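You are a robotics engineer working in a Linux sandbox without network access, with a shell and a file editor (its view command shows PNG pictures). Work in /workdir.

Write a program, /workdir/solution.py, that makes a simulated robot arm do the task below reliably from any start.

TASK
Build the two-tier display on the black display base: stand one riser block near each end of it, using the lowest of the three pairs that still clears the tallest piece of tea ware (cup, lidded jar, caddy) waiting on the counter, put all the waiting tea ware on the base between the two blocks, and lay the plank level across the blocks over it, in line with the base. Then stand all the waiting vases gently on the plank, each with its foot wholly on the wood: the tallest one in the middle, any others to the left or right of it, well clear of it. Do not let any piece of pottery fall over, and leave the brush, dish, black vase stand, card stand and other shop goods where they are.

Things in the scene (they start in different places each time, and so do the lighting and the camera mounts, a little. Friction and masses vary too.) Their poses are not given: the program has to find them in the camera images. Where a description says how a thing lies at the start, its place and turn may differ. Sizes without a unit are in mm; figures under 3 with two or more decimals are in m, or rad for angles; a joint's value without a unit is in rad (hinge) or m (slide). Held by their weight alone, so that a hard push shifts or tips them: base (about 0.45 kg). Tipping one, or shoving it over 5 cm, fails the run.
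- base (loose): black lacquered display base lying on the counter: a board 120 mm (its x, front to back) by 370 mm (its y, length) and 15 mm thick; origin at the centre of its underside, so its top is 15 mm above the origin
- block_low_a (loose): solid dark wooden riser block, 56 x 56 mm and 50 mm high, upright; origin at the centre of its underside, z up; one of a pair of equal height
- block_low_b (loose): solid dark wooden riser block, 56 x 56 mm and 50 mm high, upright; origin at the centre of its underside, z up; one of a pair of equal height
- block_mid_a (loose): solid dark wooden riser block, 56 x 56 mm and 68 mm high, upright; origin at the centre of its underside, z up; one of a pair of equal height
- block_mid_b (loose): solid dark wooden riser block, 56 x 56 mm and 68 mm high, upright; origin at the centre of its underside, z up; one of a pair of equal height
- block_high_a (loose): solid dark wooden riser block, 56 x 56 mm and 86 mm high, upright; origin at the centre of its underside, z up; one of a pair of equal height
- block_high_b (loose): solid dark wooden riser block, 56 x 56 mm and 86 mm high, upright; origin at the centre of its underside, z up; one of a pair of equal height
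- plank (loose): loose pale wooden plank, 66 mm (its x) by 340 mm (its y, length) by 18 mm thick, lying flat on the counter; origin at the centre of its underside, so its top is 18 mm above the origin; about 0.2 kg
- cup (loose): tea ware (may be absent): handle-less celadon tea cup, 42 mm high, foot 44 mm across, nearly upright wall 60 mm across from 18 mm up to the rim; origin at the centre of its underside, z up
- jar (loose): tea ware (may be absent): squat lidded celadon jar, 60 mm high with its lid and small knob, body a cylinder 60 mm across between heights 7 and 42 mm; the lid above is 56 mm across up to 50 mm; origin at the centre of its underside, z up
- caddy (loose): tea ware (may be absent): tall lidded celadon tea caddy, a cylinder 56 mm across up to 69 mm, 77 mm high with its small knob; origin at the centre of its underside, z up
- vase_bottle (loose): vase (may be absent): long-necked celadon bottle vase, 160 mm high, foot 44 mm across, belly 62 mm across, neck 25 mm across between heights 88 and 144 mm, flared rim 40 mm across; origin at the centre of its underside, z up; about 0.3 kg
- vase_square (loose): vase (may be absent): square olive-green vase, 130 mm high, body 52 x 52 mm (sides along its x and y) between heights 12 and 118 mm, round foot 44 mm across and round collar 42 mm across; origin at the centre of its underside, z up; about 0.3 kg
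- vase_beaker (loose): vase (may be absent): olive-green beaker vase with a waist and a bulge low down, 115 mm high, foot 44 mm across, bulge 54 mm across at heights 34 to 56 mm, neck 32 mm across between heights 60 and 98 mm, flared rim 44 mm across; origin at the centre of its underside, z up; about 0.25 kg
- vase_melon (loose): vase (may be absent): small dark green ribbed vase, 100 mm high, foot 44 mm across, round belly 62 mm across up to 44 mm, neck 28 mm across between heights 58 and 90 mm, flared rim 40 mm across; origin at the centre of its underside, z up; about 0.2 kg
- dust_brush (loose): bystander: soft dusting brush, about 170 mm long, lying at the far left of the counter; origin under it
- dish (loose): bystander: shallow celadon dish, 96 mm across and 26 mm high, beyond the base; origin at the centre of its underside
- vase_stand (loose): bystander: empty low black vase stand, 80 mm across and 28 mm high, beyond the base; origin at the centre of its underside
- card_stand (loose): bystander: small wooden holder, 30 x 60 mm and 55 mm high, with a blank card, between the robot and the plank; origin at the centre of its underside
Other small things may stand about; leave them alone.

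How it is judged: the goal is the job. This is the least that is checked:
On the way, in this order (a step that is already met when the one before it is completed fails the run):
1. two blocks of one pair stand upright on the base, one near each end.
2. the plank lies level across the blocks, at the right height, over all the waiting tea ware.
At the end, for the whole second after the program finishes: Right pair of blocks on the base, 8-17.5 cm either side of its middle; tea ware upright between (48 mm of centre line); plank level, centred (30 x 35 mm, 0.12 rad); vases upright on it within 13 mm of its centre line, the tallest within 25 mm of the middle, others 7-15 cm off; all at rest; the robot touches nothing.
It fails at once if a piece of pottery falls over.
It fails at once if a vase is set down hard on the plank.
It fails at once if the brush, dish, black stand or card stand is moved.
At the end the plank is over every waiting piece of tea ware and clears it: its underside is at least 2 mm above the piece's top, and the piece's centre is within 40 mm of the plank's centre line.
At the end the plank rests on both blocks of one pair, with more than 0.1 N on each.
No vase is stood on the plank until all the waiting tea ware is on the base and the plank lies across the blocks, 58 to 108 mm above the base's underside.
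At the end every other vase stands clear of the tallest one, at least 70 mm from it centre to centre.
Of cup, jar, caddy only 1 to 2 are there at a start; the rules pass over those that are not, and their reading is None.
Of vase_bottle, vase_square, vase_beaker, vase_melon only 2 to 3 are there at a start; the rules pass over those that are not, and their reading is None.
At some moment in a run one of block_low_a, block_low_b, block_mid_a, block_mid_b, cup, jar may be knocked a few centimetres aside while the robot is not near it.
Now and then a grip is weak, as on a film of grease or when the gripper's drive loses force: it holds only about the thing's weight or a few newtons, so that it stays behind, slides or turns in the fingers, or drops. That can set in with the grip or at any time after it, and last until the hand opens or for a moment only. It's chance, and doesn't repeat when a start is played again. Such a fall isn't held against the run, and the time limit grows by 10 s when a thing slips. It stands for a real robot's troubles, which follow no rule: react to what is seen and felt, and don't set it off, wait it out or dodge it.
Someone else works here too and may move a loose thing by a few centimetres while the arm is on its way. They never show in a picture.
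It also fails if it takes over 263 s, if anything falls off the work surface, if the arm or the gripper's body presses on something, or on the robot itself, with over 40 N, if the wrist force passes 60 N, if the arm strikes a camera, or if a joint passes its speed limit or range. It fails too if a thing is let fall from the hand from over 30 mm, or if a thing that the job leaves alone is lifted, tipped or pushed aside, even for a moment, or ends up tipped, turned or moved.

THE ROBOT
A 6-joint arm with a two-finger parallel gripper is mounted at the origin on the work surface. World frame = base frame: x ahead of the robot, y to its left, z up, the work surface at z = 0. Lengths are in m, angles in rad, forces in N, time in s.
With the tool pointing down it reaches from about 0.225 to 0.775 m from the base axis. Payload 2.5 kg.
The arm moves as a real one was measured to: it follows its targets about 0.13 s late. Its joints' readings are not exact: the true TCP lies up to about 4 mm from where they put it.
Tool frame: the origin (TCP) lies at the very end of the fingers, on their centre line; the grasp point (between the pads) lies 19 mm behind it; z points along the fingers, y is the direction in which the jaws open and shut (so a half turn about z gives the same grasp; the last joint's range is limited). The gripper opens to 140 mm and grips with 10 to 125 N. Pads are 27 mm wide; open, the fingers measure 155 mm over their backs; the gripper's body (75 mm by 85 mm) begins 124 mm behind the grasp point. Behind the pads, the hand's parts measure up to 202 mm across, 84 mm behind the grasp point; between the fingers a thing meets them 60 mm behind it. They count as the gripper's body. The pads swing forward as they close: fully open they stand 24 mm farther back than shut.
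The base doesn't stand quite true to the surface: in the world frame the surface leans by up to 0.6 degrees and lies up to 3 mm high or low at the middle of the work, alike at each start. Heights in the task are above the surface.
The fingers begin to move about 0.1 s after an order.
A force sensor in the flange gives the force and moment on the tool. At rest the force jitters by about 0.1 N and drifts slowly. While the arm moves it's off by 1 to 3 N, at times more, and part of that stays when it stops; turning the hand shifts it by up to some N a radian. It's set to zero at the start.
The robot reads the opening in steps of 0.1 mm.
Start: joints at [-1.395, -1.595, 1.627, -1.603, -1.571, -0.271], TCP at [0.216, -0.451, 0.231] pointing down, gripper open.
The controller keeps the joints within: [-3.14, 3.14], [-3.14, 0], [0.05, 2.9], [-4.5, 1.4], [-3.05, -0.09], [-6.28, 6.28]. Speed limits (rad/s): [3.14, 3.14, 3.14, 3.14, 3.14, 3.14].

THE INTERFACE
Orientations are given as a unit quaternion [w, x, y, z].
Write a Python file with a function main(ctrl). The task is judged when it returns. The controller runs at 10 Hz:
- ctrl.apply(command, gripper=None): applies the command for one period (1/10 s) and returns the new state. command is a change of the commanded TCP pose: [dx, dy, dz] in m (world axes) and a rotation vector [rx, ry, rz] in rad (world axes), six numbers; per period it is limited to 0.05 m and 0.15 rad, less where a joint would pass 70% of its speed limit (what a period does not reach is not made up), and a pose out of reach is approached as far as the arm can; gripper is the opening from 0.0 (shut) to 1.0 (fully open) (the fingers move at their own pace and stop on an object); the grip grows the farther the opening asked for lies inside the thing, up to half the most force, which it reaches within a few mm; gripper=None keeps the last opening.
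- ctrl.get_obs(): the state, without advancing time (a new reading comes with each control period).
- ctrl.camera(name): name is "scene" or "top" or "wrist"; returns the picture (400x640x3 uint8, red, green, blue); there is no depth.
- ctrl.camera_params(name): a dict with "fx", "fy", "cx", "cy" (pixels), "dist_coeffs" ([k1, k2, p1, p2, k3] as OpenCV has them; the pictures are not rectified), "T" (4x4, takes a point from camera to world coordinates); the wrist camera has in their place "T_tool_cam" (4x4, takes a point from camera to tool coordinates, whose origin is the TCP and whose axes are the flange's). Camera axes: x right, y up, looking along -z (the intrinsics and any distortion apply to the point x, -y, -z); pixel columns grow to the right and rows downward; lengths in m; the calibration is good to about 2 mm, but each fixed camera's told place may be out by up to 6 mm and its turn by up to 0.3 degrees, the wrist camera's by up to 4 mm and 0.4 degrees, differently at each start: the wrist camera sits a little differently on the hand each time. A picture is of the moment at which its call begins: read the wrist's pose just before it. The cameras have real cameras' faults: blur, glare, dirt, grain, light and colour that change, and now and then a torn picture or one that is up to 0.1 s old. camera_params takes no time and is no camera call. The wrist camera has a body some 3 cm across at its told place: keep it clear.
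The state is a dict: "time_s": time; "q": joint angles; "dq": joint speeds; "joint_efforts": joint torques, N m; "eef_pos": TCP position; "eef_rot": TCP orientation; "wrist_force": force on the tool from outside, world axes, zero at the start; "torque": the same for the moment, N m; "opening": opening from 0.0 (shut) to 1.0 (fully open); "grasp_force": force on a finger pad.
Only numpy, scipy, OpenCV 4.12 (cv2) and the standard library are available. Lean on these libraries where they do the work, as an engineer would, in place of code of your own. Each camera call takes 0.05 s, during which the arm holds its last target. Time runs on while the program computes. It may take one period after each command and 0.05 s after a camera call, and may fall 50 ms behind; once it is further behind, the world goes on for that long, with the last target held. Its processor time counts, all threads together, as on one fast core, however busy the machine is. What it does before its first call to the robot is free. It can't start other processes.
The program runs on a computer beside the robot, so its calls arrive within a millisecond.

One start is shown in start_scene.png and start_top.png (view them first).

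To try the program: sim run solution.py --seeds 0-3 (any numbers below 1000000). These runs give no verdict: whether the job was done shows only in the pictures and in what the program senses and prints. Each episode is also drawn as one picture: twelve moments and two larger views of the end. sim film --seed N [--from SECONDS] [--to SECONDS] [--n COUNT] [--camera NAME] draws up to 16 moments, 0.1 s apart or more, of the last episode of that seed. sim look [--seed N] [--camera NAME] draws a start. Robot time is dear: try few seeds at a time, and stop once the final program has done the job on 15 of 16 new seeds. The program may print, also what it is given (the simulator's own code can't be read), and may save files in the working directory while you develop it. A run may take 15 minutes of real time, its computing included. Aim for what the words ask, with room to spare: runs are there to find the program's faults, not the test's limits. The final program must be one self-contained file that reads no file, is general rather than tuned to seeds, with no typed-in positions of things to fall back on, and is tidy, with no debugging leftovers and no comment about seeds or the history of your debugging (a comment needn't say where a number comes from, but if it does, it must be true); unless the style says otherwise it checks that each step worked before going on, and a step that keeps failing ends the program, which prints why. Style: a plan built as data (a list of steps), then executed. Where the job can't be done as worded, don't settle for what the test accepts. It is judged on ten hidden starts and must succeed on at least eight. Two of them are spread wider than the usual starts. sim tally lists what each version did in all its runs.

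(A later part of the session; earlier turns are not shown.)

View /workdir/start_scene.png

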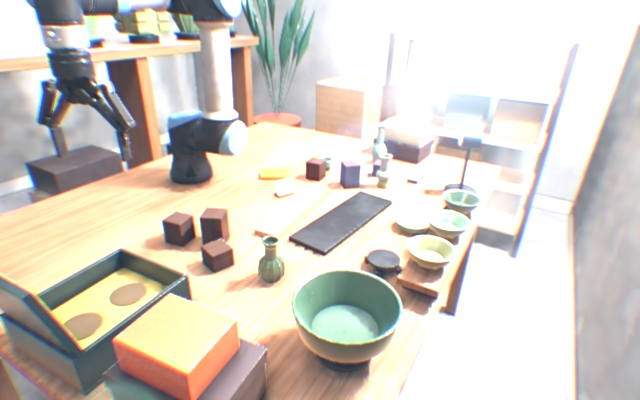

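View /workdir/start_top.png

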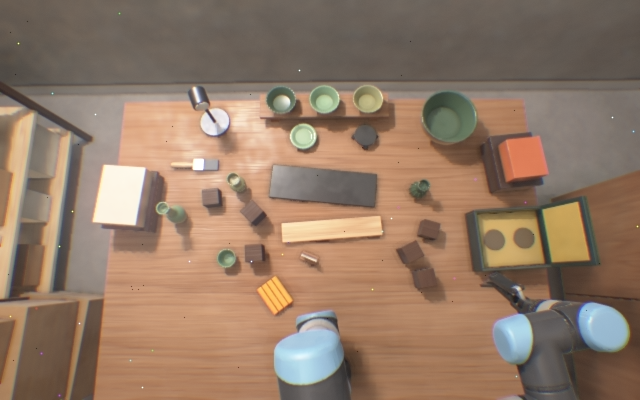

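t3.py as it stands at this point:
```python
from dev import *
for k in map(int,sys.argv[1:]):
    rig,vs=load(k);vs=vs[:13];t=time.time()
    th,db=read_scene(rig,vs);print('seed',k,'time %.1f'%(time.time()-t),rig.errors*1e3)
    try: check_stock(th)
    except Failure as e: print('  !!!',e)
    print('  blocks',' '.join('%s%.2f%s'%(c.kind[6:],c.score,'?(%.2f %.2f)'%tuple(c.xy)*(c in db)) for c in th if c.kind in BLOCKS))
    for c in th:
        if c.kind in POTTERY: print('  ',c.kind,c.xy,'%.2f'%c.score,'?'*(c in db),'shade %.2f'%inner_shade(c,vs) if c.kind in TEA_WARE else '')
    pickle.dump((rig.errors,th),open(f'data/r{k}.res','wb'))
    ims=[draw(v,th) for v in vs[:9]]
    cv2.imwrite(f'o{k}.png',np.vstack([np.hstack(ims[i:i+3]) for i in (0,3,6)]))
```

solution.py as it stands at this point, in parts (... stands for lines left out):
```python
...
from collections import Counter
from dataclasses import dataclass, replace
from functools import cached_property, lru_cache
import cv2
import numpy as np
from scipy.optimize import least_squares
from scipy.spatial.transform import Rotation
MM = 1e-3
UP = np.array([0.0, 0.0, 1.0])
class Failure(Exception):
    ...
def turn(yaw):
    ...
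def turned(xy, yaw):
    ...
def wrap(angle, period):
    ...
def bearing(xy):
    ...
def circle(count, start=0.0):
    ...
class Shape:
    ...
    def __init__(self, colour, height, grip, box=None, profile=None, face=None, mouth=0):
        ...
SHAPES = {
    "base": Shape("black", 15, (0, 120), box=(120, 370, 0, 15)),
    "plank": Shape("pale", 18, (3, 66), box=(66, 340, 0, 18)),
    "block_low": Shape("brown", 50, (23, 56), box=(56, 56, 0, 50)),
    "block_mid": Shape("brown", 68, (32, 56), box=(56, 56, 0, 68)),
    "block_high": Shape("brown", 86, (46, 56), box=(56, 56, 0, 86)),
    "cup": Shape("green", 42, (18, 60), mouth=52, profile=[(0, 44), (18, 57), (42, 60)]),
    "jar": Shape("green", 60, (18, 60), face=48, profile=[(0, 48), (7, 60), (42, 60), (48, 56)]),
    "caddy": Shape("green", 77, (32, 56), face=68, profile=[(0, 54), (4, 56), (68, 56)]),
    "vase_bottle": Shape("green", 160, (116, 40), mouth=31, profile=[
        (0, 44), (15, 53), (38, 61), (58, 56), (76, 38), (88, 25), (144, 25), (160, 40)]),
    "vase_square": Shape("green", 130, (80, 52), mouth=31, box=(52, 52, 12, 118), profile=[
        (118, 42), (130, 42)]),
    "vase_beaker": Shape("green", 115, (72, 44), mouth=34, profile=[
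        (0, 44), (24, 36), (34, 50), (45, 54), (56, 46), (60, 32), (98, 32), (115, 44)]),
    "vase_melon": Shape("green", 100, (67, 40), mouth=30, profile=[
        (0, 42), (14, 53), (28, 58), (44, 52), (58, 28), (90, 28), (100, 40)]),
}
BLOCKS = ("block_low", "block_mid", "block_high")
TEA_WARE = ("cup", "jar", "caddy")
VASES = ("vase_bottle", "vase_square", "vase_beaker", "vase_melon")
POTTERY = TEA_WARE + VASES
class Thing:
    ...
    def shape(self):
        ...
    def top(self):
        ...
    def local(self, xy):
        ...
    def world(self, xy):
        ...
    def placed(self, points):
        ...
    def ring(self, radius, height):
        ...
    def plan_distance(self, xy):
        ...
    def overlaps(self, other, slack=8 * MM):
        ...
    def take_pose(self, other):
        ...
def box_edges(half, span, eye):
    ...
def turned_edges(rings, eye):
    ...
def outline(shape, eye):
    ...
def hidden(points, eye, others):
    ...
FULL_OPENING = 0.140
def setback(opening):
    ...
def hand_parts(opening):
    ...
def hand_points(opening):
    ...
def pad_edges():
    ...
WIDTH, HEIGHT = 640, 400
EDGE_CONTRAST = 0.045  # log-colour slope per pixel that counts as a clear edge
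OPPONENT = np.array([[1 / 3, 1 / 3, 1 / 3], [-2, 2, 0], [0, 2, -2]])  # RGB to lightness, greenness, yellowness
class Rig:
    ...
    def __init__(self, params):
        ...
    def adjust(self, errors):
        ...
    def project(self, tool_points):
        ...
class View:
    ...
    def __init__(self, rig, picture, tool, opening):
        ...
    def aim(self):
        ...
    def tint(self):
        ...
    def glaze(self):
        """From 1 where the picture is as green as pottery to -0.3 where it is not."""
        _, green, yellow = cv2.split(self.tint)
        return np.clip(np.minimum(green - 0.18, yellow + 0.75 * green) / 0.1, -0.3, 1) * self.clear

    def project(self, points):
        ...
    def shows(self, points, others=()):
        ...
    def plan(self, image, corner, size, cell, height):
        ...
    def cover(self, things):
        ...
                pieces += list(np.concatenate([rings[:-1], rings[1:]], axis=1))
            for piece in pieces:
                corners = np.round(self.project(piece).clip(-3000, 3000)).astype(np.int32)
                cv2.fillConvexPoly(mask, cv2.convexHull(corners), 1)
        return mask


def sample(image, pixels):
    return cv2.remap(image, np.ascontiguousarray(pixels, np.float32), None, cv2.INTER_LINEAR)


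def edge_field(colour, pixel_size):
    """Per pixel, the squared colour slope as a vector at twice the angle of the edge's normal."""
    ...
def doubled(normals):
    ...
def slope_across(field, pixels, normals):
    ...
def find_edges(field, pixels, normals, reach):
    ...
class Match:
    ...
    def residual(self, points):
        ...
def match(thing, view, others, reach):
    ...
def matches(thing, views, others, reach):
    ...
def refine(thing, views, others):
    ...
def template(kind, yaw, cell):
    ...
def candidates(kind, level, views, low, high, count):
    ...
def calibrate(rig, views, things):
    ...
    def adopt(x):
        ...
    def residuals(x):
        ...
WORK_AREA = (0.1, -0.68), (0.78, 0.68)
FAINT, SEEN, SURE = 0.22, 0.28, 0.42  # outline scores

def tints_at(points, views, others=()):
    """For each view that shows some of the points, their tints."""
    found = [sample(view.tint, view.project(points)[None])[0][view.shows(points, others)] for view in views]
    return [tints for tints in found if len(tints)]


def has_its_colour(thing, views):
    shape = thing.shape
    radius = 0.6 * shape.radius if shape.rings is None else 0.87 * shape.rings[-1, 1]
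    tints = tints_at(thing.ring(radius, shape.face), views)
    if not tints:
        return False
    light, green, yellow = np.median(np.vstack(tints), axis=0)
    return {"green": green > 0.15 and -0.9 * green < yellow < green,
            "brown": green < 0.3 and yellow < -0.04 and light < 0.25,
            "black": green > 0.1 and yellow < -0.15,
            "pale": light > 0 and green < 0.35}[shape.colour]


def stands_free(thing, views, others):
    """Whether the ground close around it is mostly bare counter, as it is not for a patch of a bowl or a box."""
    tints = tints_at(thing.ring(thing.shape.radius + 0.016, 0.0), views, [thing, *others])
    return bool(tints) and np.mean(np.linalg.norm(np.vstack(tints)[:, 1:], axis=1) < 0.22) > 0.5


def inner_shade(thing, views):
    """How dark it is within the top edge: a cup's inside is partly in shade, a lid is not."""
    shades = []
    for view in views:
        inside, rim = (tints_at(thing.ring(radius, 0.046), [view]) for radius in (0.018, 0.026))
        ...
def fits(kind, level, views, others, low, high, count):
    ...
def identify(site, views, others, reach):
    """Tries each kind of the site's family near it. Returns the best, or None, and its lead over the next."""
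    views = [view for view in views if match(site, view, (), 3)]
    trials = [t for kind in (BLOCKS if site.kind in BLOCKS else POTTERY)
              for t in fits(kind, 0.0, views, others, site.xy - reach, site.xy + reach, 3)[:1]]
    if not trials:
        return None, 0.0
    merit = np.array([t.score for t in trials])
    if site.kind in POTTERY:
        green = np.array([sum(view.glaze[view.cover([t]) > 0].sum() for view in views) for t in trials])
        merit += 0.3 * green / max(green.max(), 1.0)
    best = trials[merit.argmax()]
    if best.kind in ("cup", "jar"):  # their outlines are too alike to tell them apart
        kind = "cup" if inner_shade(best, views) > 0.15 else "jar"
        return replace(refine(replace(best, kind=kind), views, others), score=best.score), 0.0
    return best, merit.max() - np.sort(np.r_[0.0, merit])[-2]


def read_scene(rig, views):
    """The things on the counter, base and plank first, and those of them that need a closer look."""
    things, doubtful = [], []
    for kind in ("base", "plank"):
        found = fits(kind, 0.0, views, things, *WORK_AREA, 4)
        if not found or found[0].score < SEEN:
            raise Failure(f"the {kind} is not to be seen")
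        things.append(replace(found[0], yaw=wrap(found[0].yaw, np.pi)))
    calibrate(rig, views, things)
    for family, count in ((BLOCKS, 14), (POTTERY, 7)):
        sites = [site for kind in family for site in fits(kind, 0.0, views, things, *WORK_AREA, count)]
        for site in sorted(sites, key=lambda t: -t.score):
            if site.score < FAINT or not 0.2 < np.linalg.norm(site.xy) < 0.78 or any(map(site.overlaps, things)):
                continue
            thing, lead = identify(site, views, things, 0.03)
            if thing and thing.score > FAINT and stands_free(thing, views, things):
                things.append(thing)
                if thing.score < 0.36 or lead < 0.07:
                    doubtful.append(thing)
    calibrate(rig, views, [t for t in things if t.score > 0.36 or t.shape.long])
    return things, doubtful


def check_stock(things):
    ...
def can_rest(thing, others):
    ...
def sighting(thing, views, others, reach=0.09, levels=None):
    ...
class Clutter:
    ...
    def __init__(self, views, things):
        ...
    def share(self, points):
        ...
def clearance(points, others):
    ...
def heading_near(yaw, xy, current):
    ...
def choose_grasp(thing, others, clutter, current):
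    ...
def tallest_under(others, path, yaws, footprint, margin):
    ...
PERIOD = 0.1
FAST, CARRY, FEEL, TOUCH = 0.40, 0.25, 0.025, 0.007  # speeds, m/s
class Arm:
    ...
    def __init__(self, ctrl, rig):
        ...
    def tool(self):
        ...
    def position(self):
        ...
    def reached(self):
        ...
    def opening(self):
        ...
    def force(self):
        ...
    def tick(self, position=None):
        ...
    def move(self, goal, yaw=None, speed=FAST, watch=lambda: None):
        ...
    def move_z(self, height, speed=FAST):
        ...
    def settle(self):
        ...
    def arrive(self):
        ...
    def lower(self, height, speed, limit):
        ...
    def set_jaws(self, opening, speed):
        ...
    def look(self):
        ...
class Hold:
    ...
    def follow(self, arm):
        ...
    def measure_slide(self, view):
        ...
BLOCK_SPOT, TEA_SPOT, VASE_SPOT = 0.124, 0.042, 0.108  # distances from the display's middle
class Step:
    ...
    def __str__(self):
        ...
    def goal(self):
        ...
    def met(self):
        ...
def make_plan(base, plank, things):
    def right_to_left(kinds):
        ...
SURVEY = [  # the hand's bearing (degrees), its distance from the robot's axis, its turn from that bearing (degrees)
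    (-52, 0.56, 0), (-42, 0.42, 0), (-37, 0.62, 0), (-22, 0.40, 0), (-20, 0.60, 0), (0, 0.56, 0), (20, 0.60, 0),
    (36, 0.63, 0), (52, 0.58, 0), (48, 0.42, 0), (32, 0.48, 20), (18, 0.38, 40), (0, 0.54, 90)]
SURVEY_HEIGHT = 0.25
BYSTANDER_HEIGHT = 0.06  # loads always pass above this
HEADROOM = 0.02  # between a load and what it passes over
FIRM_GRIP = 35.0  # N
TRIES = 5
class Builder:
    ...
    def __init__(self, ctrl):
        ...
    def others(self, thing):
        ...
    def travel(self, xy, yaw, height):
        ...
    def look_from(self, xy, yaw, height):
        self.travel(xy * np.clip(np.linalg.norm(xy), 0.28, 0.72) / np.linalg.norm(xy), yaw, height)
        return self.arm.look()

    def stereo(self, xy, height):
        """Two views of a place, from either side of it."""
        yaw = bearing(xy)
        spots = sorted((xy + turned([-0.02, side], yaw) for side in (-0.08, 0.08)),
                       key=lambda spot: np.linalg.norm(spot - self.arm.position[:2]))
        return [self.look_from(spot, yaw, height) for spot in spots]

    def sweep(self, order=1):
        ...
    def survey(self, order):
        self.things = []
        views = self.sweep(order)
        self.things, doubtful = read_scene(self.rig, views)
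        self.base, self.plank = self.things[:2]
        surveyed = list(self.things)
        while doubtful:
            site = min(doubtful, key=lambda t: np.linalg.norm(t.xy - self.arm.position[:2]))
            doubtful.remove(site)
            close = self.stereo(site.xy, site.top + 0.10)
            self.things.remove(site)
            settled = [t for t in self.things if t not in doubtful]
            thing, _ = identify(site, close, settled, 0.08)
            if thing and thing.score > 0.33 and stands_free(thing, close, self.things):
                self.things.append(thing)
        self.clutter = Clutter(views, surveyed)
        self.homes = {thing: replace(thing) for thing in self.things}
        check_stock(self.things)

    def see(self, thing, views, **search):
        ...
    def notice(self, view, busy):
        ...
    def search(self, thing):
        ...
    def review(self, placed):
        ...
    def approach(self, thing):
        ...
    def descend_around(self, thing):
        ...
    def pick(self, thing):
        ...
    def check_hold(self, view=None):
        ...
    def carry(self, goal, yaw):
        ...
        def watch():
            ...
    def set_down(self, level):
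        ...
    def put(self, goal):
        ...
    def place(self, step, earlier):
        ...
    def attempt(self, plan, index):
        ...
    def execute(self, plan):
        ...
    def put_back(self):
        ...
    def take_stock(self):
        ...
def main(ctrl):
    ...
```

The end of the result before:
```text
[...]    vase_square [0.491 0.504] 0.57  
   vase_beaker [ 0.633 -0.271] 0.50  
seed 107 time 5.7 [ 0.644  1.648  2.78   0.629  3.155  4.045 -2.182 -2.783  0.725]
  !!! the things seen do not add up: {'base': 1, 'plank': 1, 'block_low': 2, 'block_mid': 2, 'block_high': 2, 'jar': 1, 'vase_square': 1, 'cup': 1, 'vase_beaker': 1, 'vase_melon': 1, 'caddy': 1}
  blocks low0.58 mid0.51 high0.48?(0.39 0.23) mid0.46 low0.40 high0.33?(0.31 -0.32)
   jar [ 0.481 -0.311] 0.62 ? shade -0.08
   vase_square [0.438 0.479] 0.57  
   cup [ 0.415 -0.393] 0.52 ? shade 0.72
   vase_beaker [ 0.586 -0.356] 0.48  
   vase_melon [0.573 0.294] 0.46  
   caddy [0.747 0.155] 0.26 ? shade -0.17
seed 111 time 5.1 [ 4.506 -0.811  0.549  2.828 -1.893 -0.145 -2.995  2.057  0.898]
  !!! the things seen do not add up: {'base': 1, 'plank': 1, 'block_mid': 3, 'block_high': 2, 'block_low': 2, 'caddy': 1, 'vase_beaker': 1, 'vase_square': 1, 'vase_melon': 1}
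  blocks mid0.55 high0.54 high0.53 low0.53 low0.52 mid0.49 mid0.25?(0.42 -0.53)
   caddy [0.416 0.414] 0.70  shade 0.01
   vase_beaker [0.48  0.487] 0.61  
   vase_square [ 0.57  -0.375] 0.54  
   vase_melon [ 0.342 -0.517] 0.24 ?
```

```bash
cd /workdir; cat > ed.py <<'E'
class Ed:
    def __init__(s,f='solution.py'): s.f=f; s.s=open(f).read()
    def rep(s,a,b):
        assert s.s.count(a)==1,(s.s.count(a),a); s.s=s.s.replace(a,b)
    def between(s,a,b,new):
        i=s.s.index(a);j=s.s.index(b,i);s.s=s.s[:i]+new+s.s[j:]
    def save(s): open(s.f,'w').write(s.s)
E
python3 - <<'E'
from ed import Ed
e=Ed()
e.between("def has_its_colour","def stands_free",'''def has_its_colour(thing, views):
    shape = thing.shape
    if shape.colour == "green":
        rim = shape.rings[-1, 1]
        points = np.vstack([thing.ring(0.87 * rim, shape.face), thing.ring(0.6 * rim, 0.5 * shape.face)])
    else:
        points = thing.ring(0.6 * shape.radius, shape.face)
    tints = tints_at(points, views)
    if not tints:
        return False
    if shape.colour == "green":
        return np.mean(greenness(np.vstack(tints)) > 0) > 0.35
    light, green, yellow = np.median(np.vstack(tints), axis=0)
    return {"brown": green < 0.3 and yellow < -0.04 and light + green < 0.35,
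            "black": green > 0.1 and yellow < -0.15,
            "pale": light > 0 and green < 0.35}[shape.colour]


''')
e.rep('''        _, green, yellow = cv2.split(self.tint)
        return np.clip(np.minimum(green - 0.18, yellow + 0.75 * green) / 0.1, -0.3, 1) * self.clear
''','''        return np.clip(greenness(self.tint) / 0.1, -0.3, 1) * self.clear
''')
e.rep('''def sample(image''','''def greenness(tint):
    """Positive for the tints of celadon and olive glaze, also when overexposed."""
    light, green, yellow = np.moveaxis(tint, -1, 0)
    return np.minimum(np.minimum(green - 0.18, green - yellow), yellow + 0.75 * green + np.maximum(light, 0))


def sample(image''')
e.rep("thing.shape.radius + 0.016, 0.0","thing.shape.radius + 0.014, 0.0")
e.rep('''        kind = "cup" if inner_shade(best, views) > 0.15 else "jar"
        return replace(refine(replace(best, kind=kind), views, others), score=best.score), 0.0
''','''        shade = inner_shade(best, views) - 0.25
        piece = refine(replace(best, kind="cup" if shade > 0 else "jar"), views, others)
        rivals = [m for t, m in zip(trials, merit) if t.kind not in ("cup", "jar")]
        return replace(piece, score=best.score), min(abs(shade) / 3, merit.max() - max(rivals, default=0.0))
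''')
e.between("    for family, count in ((BLOCKS, 14)","    calibrate(rig, views, [t for",'''    sites = [site for kind in BLOCKS + POTTERY
             for site in fits(kind, 0.0, views, things, *WORK_AREA, 14 if kind in BLOCKS else 7)]
    for site in sorted(sites, key=lambda t: -t.score):
        ahead, aside = things[0].local(site.xy)
        among_goods = ahead > 0.06 and abs(aside) < 0.22
        surplus = site.kind in BLOCKS and sum(t.kind in BLOCKS for t in things) >= 6 and site.score < SEEN
        if (site.score < FAINT or among_goods or surplus or not 0.2 < np.linalg.norm(site.xy) < 0.78
                or any(map(site.overlaps, things))):
            continue
        thing, lead = identify(site, views, things, 0.03)
        if thing and thing.score > FAINT and stands_free(thing, views, things):
            things.append(thing)
            if thing.score < 0.36 or lead < 0.06:
                doubtful.append(thing)
''')
e.save()
E
export OMP_NUM_THREADS=1 OPENBLAS_NUM_THREADS=1; python3 t3.py 0 1 2 3 4 5 6 7 8 9 10 11 101 104 107 111 | cut -c1-200
```

```text
seed 0 time 4.6 [ 2.979 -1.227  3.398 -4.898  0.494  1.417 -3.086  3.486 -1.925]
  blocks mid0.56 high0.53 mid0.53 high0.48 low0.45 low0.41
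   vase_bottle [ 0.603 -0.325] 0.53  
   jar [ 0.312 -0.362] 0.53  shade -0.10
   vase_melon [0.587 0.28 ] 0.48  
seed 1 time 4.8 [ 2.01   3.374  2.728 -1.593  2.152  2.509 -4.013 -0.909  4.259]
  blocks mid0.59 mid0.57 low0.56 high0.55 high0.50 low0.49
   vase_bottle [0.39  0.471] 0.52  
   cup [0.366 0.236] 0.50  shade 0.75
   vase_melon [ 0.61  -0.294] 0.43  
seed 2 time 5.1 [ 3.654 -0.047  1.734  1.383 -0.134 -2.215 -1.996  8.403 -0.221]
  blocks mid0.45 high0.42 low0.38 mid0.38 high0.30?(0.43 -0.40) low0.28?(0.43 -0.08)
   vase_bottle [ 0.556 -0.365] 0.57  
   cup [0.466 0.372] 0.54  shade 0.59
   vase_melon [0.529 0.297] 0.40  
seed 3 time 5.0 [-0.227 -0.198  4.019 -3.054  3.71  -1.502 -3.018  5.783  2.959]
  !!! the things seen do not add up: {'base': 1, 'plank': 1, 'caddy': 1, 'cup': 1, 'vase_square': 1, 'vase_beaker': 1, 'block_low': 2, 'block_high': 2, 'block_mid': 2, 'vase_melon': 1, 'jar': 1}
  blocks low0.50 high0.50 high0.48 mid0.47 mid0.46 low0.34?(0.55 0.42)
   caddy [0.365 0.434] 0.63  shade -0.15
   cup [ 0.377 -0.26 ] 0.58  shade 0.68
   vase_square [0.448 0.493] 0.56  
   vase_beaker [0.659 0.291] 0.51  
   vase_melon [ 0.623 -0.3  ] 0.47  
   jar [0.648 0.37 ] 0.25 ? shade 0.04
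seed 4 time 4.5 [-0.712  0.329 -0.676 -2.621  3.415  3.041 -3.69  -3.547  2.623]
  !!! the things seen do not add up: {'base': 1, 'plank': 1, 'jar': 1, 'block_mid': 1, 'vase_square': 1, 'block_high': 2, 'block_low': 3, 'vase_beaker': 1}
  blocks mid0.60 high0.46 low0.47?(0.30 0.30) low0.43 low0.36 high0.35?(0.41 0.35)
   jar [ 0.412 -0.424] 0.65  shade -0.14
   vase_square [0.491 0.506] 0.54  
   vase_beaker [ 0.634 -0.271] 0.41  
seed 5 time 5.2 [-2.4   -0.873  0.624 -1.631  2.16  -1.66  -2.629  2.05   1.116]
  blocks mid0.57 mid0.54?(0.42 0.23) high0.52?(0.28 0.32) low0.47 low0.47 high0.47
   caddy [0.559 0.4  ] 0.67  shade -0.14
   jar [0.364 0.429] 0.64  shade -0.19
   vase_bottle [ 0.638 -0.291] 0.54  
   vase_square [0.641 0.296] 0.54  
   vase_melon [0.495 0.489] 0.41  
seed 6 time 4.8 [ 1.078 -0.694  4.752 -2.037  0.444  2.299 -3.426  8.816  3.371]
  blocks mid0.48 low0.47 mid0.45 high0.42 high0.40 low0.37
   caddy [0.533 0.386] 0.67  shade -0.03
   vase_square [0.526 0.491] 0.59  
   cup [0.519 0.27 ] 0.51  shade 0.63
   vase_beaker [0.625 0.306] 0.51  
   vase_melon [ 0.345 -0.511] 0.23 ? 
seed 7 time 5.4 [ 0.858  1.952  3.016  1.163  2.504  2.878 -2.724  1.378  0.22 ]
  !!! the things seen do not add up: {'base': 1, 'plank': 1, 'jar': 2, 'block_high': 2, 'cup': 1, 'vase_square': 1, 'vase_beaker': 1, 'block_low': 3, 'block_mid': 2, 'vase_melon': 1}
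  blocks high0.58 low0.56 mid0.51 mid0.50 low0.41 high0.40 low0.31?(0.42 -0.10)
   jar [ 0.482 -0.312] 0.62  shade -0.11
   cup [ 0.415 -0.393] 0.58  shade 0.68
   vase_square [0.439 0.48 ] 0.58  
   vase_beaker [ 0.587 -0.356] 0.56  
   vase_melon [0.573 0.294] 0.44  
   jar [0.699 0.335] 0.24 ? shade -0.04
seed 8 time 4.8 [ 1.324  2.488  2.796  4.361  2.478 -4.372 -2.517  3.691  4.969]
  blocks mid0.59 low0.57 high0.56 low0.52 mid0.51 high0.45?(0.42 0.37)
   cup [ 0.355 -0.427] 0.54  shade 0.67
   vase_bottle [0.604 0.298] 0.52  
   vase_square [0.435 0.52 ] 0.47  
seed 9 time 4.8 [ 0.696 -1.167  3.81  -0.467 -2.672 -0.169 -3.624  6.206 -1.359]
  blocks low0.56 high0.55 high0.54 low0.54 mid0.48?(0.35 0.43) mid0.48
   caddy [0.417 0.243] 0.70  shade -0.05
   vase_beaker [ 0.606 -0.226] 0.52  
   cup [0.513 0.418] 0.44  shade 0.54
   vase_bottle [0.463 0.505] 0.42  
seed 10 time 4.7 [ 2.411  3.049  0.299 -2.527  2.475  0.753 -4.445 -0.626  5.199]
  blocks low0.54 high0.52?(0.28 0.32) low0.51 mid0.49 mid0.48 high0.48
   jar [ 0.296 -0.317] 0.62  shade -0.11
   vase_square [0.506 0.497] 0.53  
   cup [0.421 0.237] 0.51  shade 0.66
   vase_melon [0.625 0.311] 0.47  
seed 11 time 4.6 [ 4.263 -0.489  0.586  3.114 -0.219 -0.043 -3.324  0.479 -0.6  ]
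  blocks mid0.56 low0.54 high0.54 mid0.52 low0.48 high0.47
   caddy [0.416 0.414] 0.69  shade 0.01
   vase_beaker [0.48  0.487] 0.59  
   vase_square [ 0.571 -0.376] 0.54  
seed 101 time 4.9 [ 1.874  3.324  2.644 -1.366  2.79   3.044 -3.753  0.097  1.714]
  blocks mid0.62 low0.61 low0.56 mid0.54 high0.51 high0.49
   cup [0.366 0.236] 0.55  shade 0.78
   vase_melon [ 0.607 -0.295] 0.47  
   vase_bottle [0.39  0.471] 0.43  
seed 104 time 4.7 [-0.316  0.369 -0.657 -2.057  1.644  3.695 -3.746 -1.239  0.543]
  blocks mid0.54 high0.47 high0.46 low0.45 mid0.44 low0.44
   jar [ 0.412 -0.424] 0.60  shade -0.14
   vase_square [0.491 0.504] 0.57  
   vase_beaker [ 0.633 -0.271] 0.50  
seed 107 time 5.4 [ 0.644  1.648  2.78   0.629  3.155  4.045 -2.182 -2.784  0.725]
  blocks low0.58 mid0.51 high0.48 mid0.46 low0.40 high0.33?(0.31 -0.32)
   jar [ 0.481 -0.311] 0.62  shade -0.08
   vase_square [0.438 0.479] 0.57  
   cup [ 0.415 -0.393] 0.52  shade 0.72
   vase_beaker [ 0.586 -0.356] 0.48  
   vase_melon [0.573 0.294] 0.46  
seed 111 time 5.0 [ 4.506 -0.811  0.549  2.828 -1.893 -0.145 -2.995  2.057  0.898]
  blocks mid0.55 high0.54 high0.53 low0.53 low0.52 mid0.49
   caddy [0.416 0.414] 0.70  shade 0.01
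   vase_beaker [0.48  0.487] 0.61  
   vase_square [ 0.57  -0.375] 0.54
```

```bash
cd /workdir; python3 - <<'E'
from ed import Ed
e=Ed()
e.rep("site.top + 0.10)","0.19)")
e.rep("if thing and thing.score > 0.33 and","if thing and thing.score > (SEEN if thing.kind in BLOCKS else 0.37) and")
e.rep('''        spots = sorted((xy + turned([-0.02, side], yaw) for side in (-0.08, 0.08)),''','''        distance = np.clip(np.linalg.norm(xy) - 0.02, 0.28, 0.62)
        spots = sorted((turned([distance, side], yaw) for side in (-0.08, 0.08)),''')
e.rep("self.travel(xy * np.clip(np.linalg.norm(xy), 0.28, 0.72) / np.linalg.norm(xy), yaw, height)","self.travel(xy, yaw, height)")
e.save()
E
cat > hook.py <<'E'

import pickle,traceback
_main=main
_see=Builder.see
def _s(self,thing,views,**k):
    b=replace(thing);m=_see(self,thing,views,**k)
    if m is None or m>0.003 or thing.score<0.36: print('       see %.1f'%self.arm.state['time_s'],thing.kind,None if m is None else ('%.2f'%thing.score,np.round((thing.xy-b.xy)*1e3,1),'%.2f'%(thing.yaw-b.yaw),round(thing.level,3)))
    return m
Builder.see=_s
_not=Builder.notice
def _n(self,view,busy):
    b={t:t.xy for t in self.things};m=_not(self,view,busy)
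    for t in b:
        if t.xy is not b[t]: print('       noticed %.1f'%self.arm.state['time_s'],t.kind,'%.2f'%t.score,np.round((t.xy-b[t])*1e3))
    return m
Builder.notice=_n
_ms=Hold.measure_slide
def _m(self,v):
    _ms(self,v)
    if self.slide or self.marks is None: print('       slide',self.slide,self.marks is None)
Hold.measure_slide=_m
_lo=Arm.lower
def _l(self,h,s,l):
    r=_lo(self,h,s,l)
    if r and (l!=2.0 or abs(self.reached[2]-h-0.006)>0.003): print('       touch %.1f limit %.0f at +%.1f tips %.1f'%(self.state['time_s'],l,(self.reached[2]-h)*1e3,(self.reached[2]+setback(self.opening))*1e3))
    return r
Arm.lower=_l
_pk=Builder.pick
def _p(self,t):
    _pk(self,t);a=self.arm
    if a.state['grasp_force']<50 or a.state['grasp_force']>75: print('       grip %.0f open %.1f'%(a.state['grasp_force'],a.opening*1e3))
Builder.pick=_p
_id=identify
def identify(site,views,o,reach):
    r=_id(site,views,o,reach)
    if reach>.05: print('       inspect',site.kind,'%.2f'%site.score,site.xy,'->',r[0] and (r[0].kind,'%.2f %.2f'%(r[0].score,r[1]),r[0].xy))
    return r
def main(ctrl):
    np.set_printoptions(precision=3,suppress=True,linewidth=160)
    rec={'params':{'wrist':ctrl.camera_params('wrist')},'views':[],'log':[]}
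    f=open('last.pkl','wb');pickle.dump(('params',rec['params']),f)
    class C:
        def __getattr__(s,n): return getattr(ctrl,n)
        def camera(s,n):
            o=ctrl.get_obs();i=ctrl.camera(n);pickle.dump(('views',(o,i)),f);return i
        def apply(s,c,gripper=None):
            o=ctrl.apply(c,gripper=gripper);pickle.dump(('log',(o['time_s'],*o['eef_pos'],*o['wrist_force'],o['opening']*140,o['grasp_force'],(gripper or 0)*140,c[2],*o['torque'])),f);f.flush();return o
    try: _main(C())
    except Exception: print(traceback.format_exc())
E
cat > go.sh <<'E'
#!/bin/bash
cat solution.py hook.py > run.py
for s in "$@"; do sim run run.py --seeds $s | tee logs_$s.txt | grep -v '^1 run'; python3 - <<P
import pickle
r={'views':[],'log':[]};f=open('last.pkl','rb')
try:
    while 1:
        k,v=pickle.load(f)
        if k=='params': r[k]=v
        else: r[k].append(v)
except Exception: pass
pickle.dump(r,open('data/s$((s+100)).pkl','wb'))
P
done
E
./go.sh 0 7 2
```

```text
seed 0: ran (224.4 s, 8.05 s of it while the program computed)
  peaks (forces smoothed over 0.04 s; joint_speed as a share of its limit): {'wrist_N': 19.25, 'joint_speed': 0.44}; upsets: ['block_low_b knocked at 46.3 s']
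  printed:
           inspect vase_melon 0.26 [0.461 0.53 ] -> ('vase_beaker', '0.44 0.15', array([0.462, 0.526]))
    found: vase_bottle, jar, vase_melon, vase_beaker
     27.1 s: block_mid to -124 mm along the base
     47.0 s: block_mid to +124 mm along the base
     66.6 s: jar to +0 mm along the base
           see 69.2 jar ('0.55', array([-0.4, -3.1]), '0.00', 0.0)
     86.2 s: plank to +0 mm along the base
           touch 92.9 limit 3 at +12.1 tips 6.1
    102.8 s: vase_bottle to +0 mm along the plank
           see 115.1 plank ('0.34', array([-12.5,  76. ]), '-0.00', 0.083)
      something in the display has moved
    130.3 s: plank to +0 mm along the base
           see 132.4 plank ('0.47', array([  8.1, -76.7]), '0.00', 0.083)
           see 135.6 plank ('0.34', array([0.4, 0. ]), '-0.00', 0.083)
    145.7 s: vase_bottle to +0 mm along the plank
           see 158.0 plank ('0.32', array([-5.9, 11.8]), '-0.02', 0.083)
      something in the display has moved
    173.3 s: plank to +0 mm along the base
           see 175.2 plank ('0.48', array([  5.8, -12.5]), '0.02', 0.083)
           touch 184.7 limit 2 at +9.9 tips 96.0
    187.3 s: vase_bottle to +0 mm along the plank
           see 199.6 plank ('0.33', array([-6. , 11.8]), '-0.03', 0.083)
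      something in the display has moved
    215.1 s: plank to +0 mm along the base
           see 217.0 plank ('0.48', array([  5.9, -12.3]), '0.03', 0.083)
    Traceback (most recent call last):
      File "/workdir/run.py", line 1291, in main
        try: _main(C())
             ~~~~~^^^^^
      File "/workdir/run.py", line 1239, in main
        builder.execute(make_plan(builder.base, builder.plank, builder.things))
        ~~~~~~~~~~~~~~~^^^^^^^^^^^^^^^^^^^^^^^^^^^^^^^^^^^^^^^^^^^^^^^^^^^^^^^^
      File "/workdir/run.py", line 1209, in execute
        self.attempt(plan, index)
        ~~~~~~~~~~~~^^^^^^^^^^^^^
      File "/workdir/run.py", line 1196, in attempt
        self.pick(thing)
        ~~~~~~~~~^^^^^^^
      File "/workdir/run.py", line 1273, in _p
        _pk(self,t);a=self.arm
        ~~~^^^^^^^^
      File "/workdir/run.py", line 1095, in pick
        hold.marks = match(hold.origin, arm.look(), (), 5)
                                        ~~~~~~~~^^
      File "/workdir/run.py", line 835, in look
        return View(self.rig, self.ctrl.camera("wrist"), self.tool, self.opening)
                              ~~~~~~~~~~~~~~~~^^^^^^^^^
      File "/workdir/run.py", line 1288, in camera
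        o=ctrl.get_obs();i=ctrl.camera(n);pickle.dump(('views',(o,i)),f);return i
                                          ~~~~~~~~~~~^^^^^^^^^^^^^^^^^^^
    OSError: [Errno 27] File too large
seed 0 drawn, picture: /workdir/pics/film_20_0.png
seed 7: ran (186.64 s, 6.54 s of it while the program computed)
  peaks (forces smoothed over 0.04 s; joint_speed as a share of its limit): {'wrist_N': 20.27, 'joint_speed': 0.56}; upsets: ['block_mid_a knocked at 29.2 s']
  printed:
           inspect block_high 0.48 [0.389 0.229] -> ('block_high', '0.49 0.17', array([0.39 , 0.229]))
           inspect block_high 0.34 [ 0.31 -0.32] -> ('block_high', '0.36 0.05', array([ 0.308, -0.324]))
    found: jar, vase_square, cup, vase_beaker, vase_melon
     31.4 s: block_mid to -124 mm along the base
           see 33.2 block_mid ('0.35', array([-46.8, -25.8]), '-0.01', 0.0)
     49.9 s: block_mid to +124 mm along the base
           see 53.6 block_mid ('0.34', array([-0.4, -0.1]), '-0.01', 0.0)
     70.8 s: cup to -42 mm along the base
           grip 31 open 58.5
     91.7 s: jar to +42 mm along the base
           see 111.4 cup ('0.45', array([-3. ,  0.2]), '0.00', 0.015)
    111.4 s: plank to +0 mm along the base
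           see 114.7 plank ('0.35', array([0.1, 0. ]), '0.00', 0.0)
           touch 118.5 limit 3 at +10.0 tips 4.0
    128.2 s: vase_square to +0 mm along the plank
    146.8 s: vase_beaker to -108 mm along the plank
    166.7 s: vase_melon to +108 mm along the plank
    the display is built
seed 7 drawn, picture: /workdir/pics/film_21_7.png
seed 2: ran (85.73 s, 16.18 s of it while the program computed)
  peaks (forces smoothed over 0.04 s; joint_speed as a share of its limit): {'wrist_N': 1.56, 'joint_speed': 0.4}; upsets: ['cup knocked at 51.5 s']
  printed:
           inspect block_high 0.33 [ 0.427 -0.397] -> ('block_high', '0.33 0.15', array([ 0.427, -0.398]))
      the things seen do not add up: {'base': 1, 'plank': 1, 'vase_bottle': 1, 'cup': 1, 'block_mid': 2, 'vase_melon': 1, 'block_high': 2, 'block_low': 1}; surveying again
           inspect block_high 0.33 [ 0.427 -0.397] -> ('block_high', '0.32 0.14', array([ 0.427, -0.397]))
      the things seen do not add up: {'base': 1, 'plank': 1, 'vase_bottle': 1, 'cup': 1, 'block_mid': 2, 'vase_melon': 1, 'block_high': 2, 'block_low': 1}; surveying again
           inspect block_high 0.33 [ 0.427 -0.397] -> ('block_high', '0.33 0.13', array([ 0.427, -0.397]))
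    stopped: the things seen do not add up: {'base': 1, 'plank': 1, 'cup': 1, 'vase_bottle': 1, 'vase_melon': 1, 'block_mid': 2, 'block_high': 2, 'block_low': 1}
seed 2 drawn, picture: /workdir/pics/film_22_2.png
```

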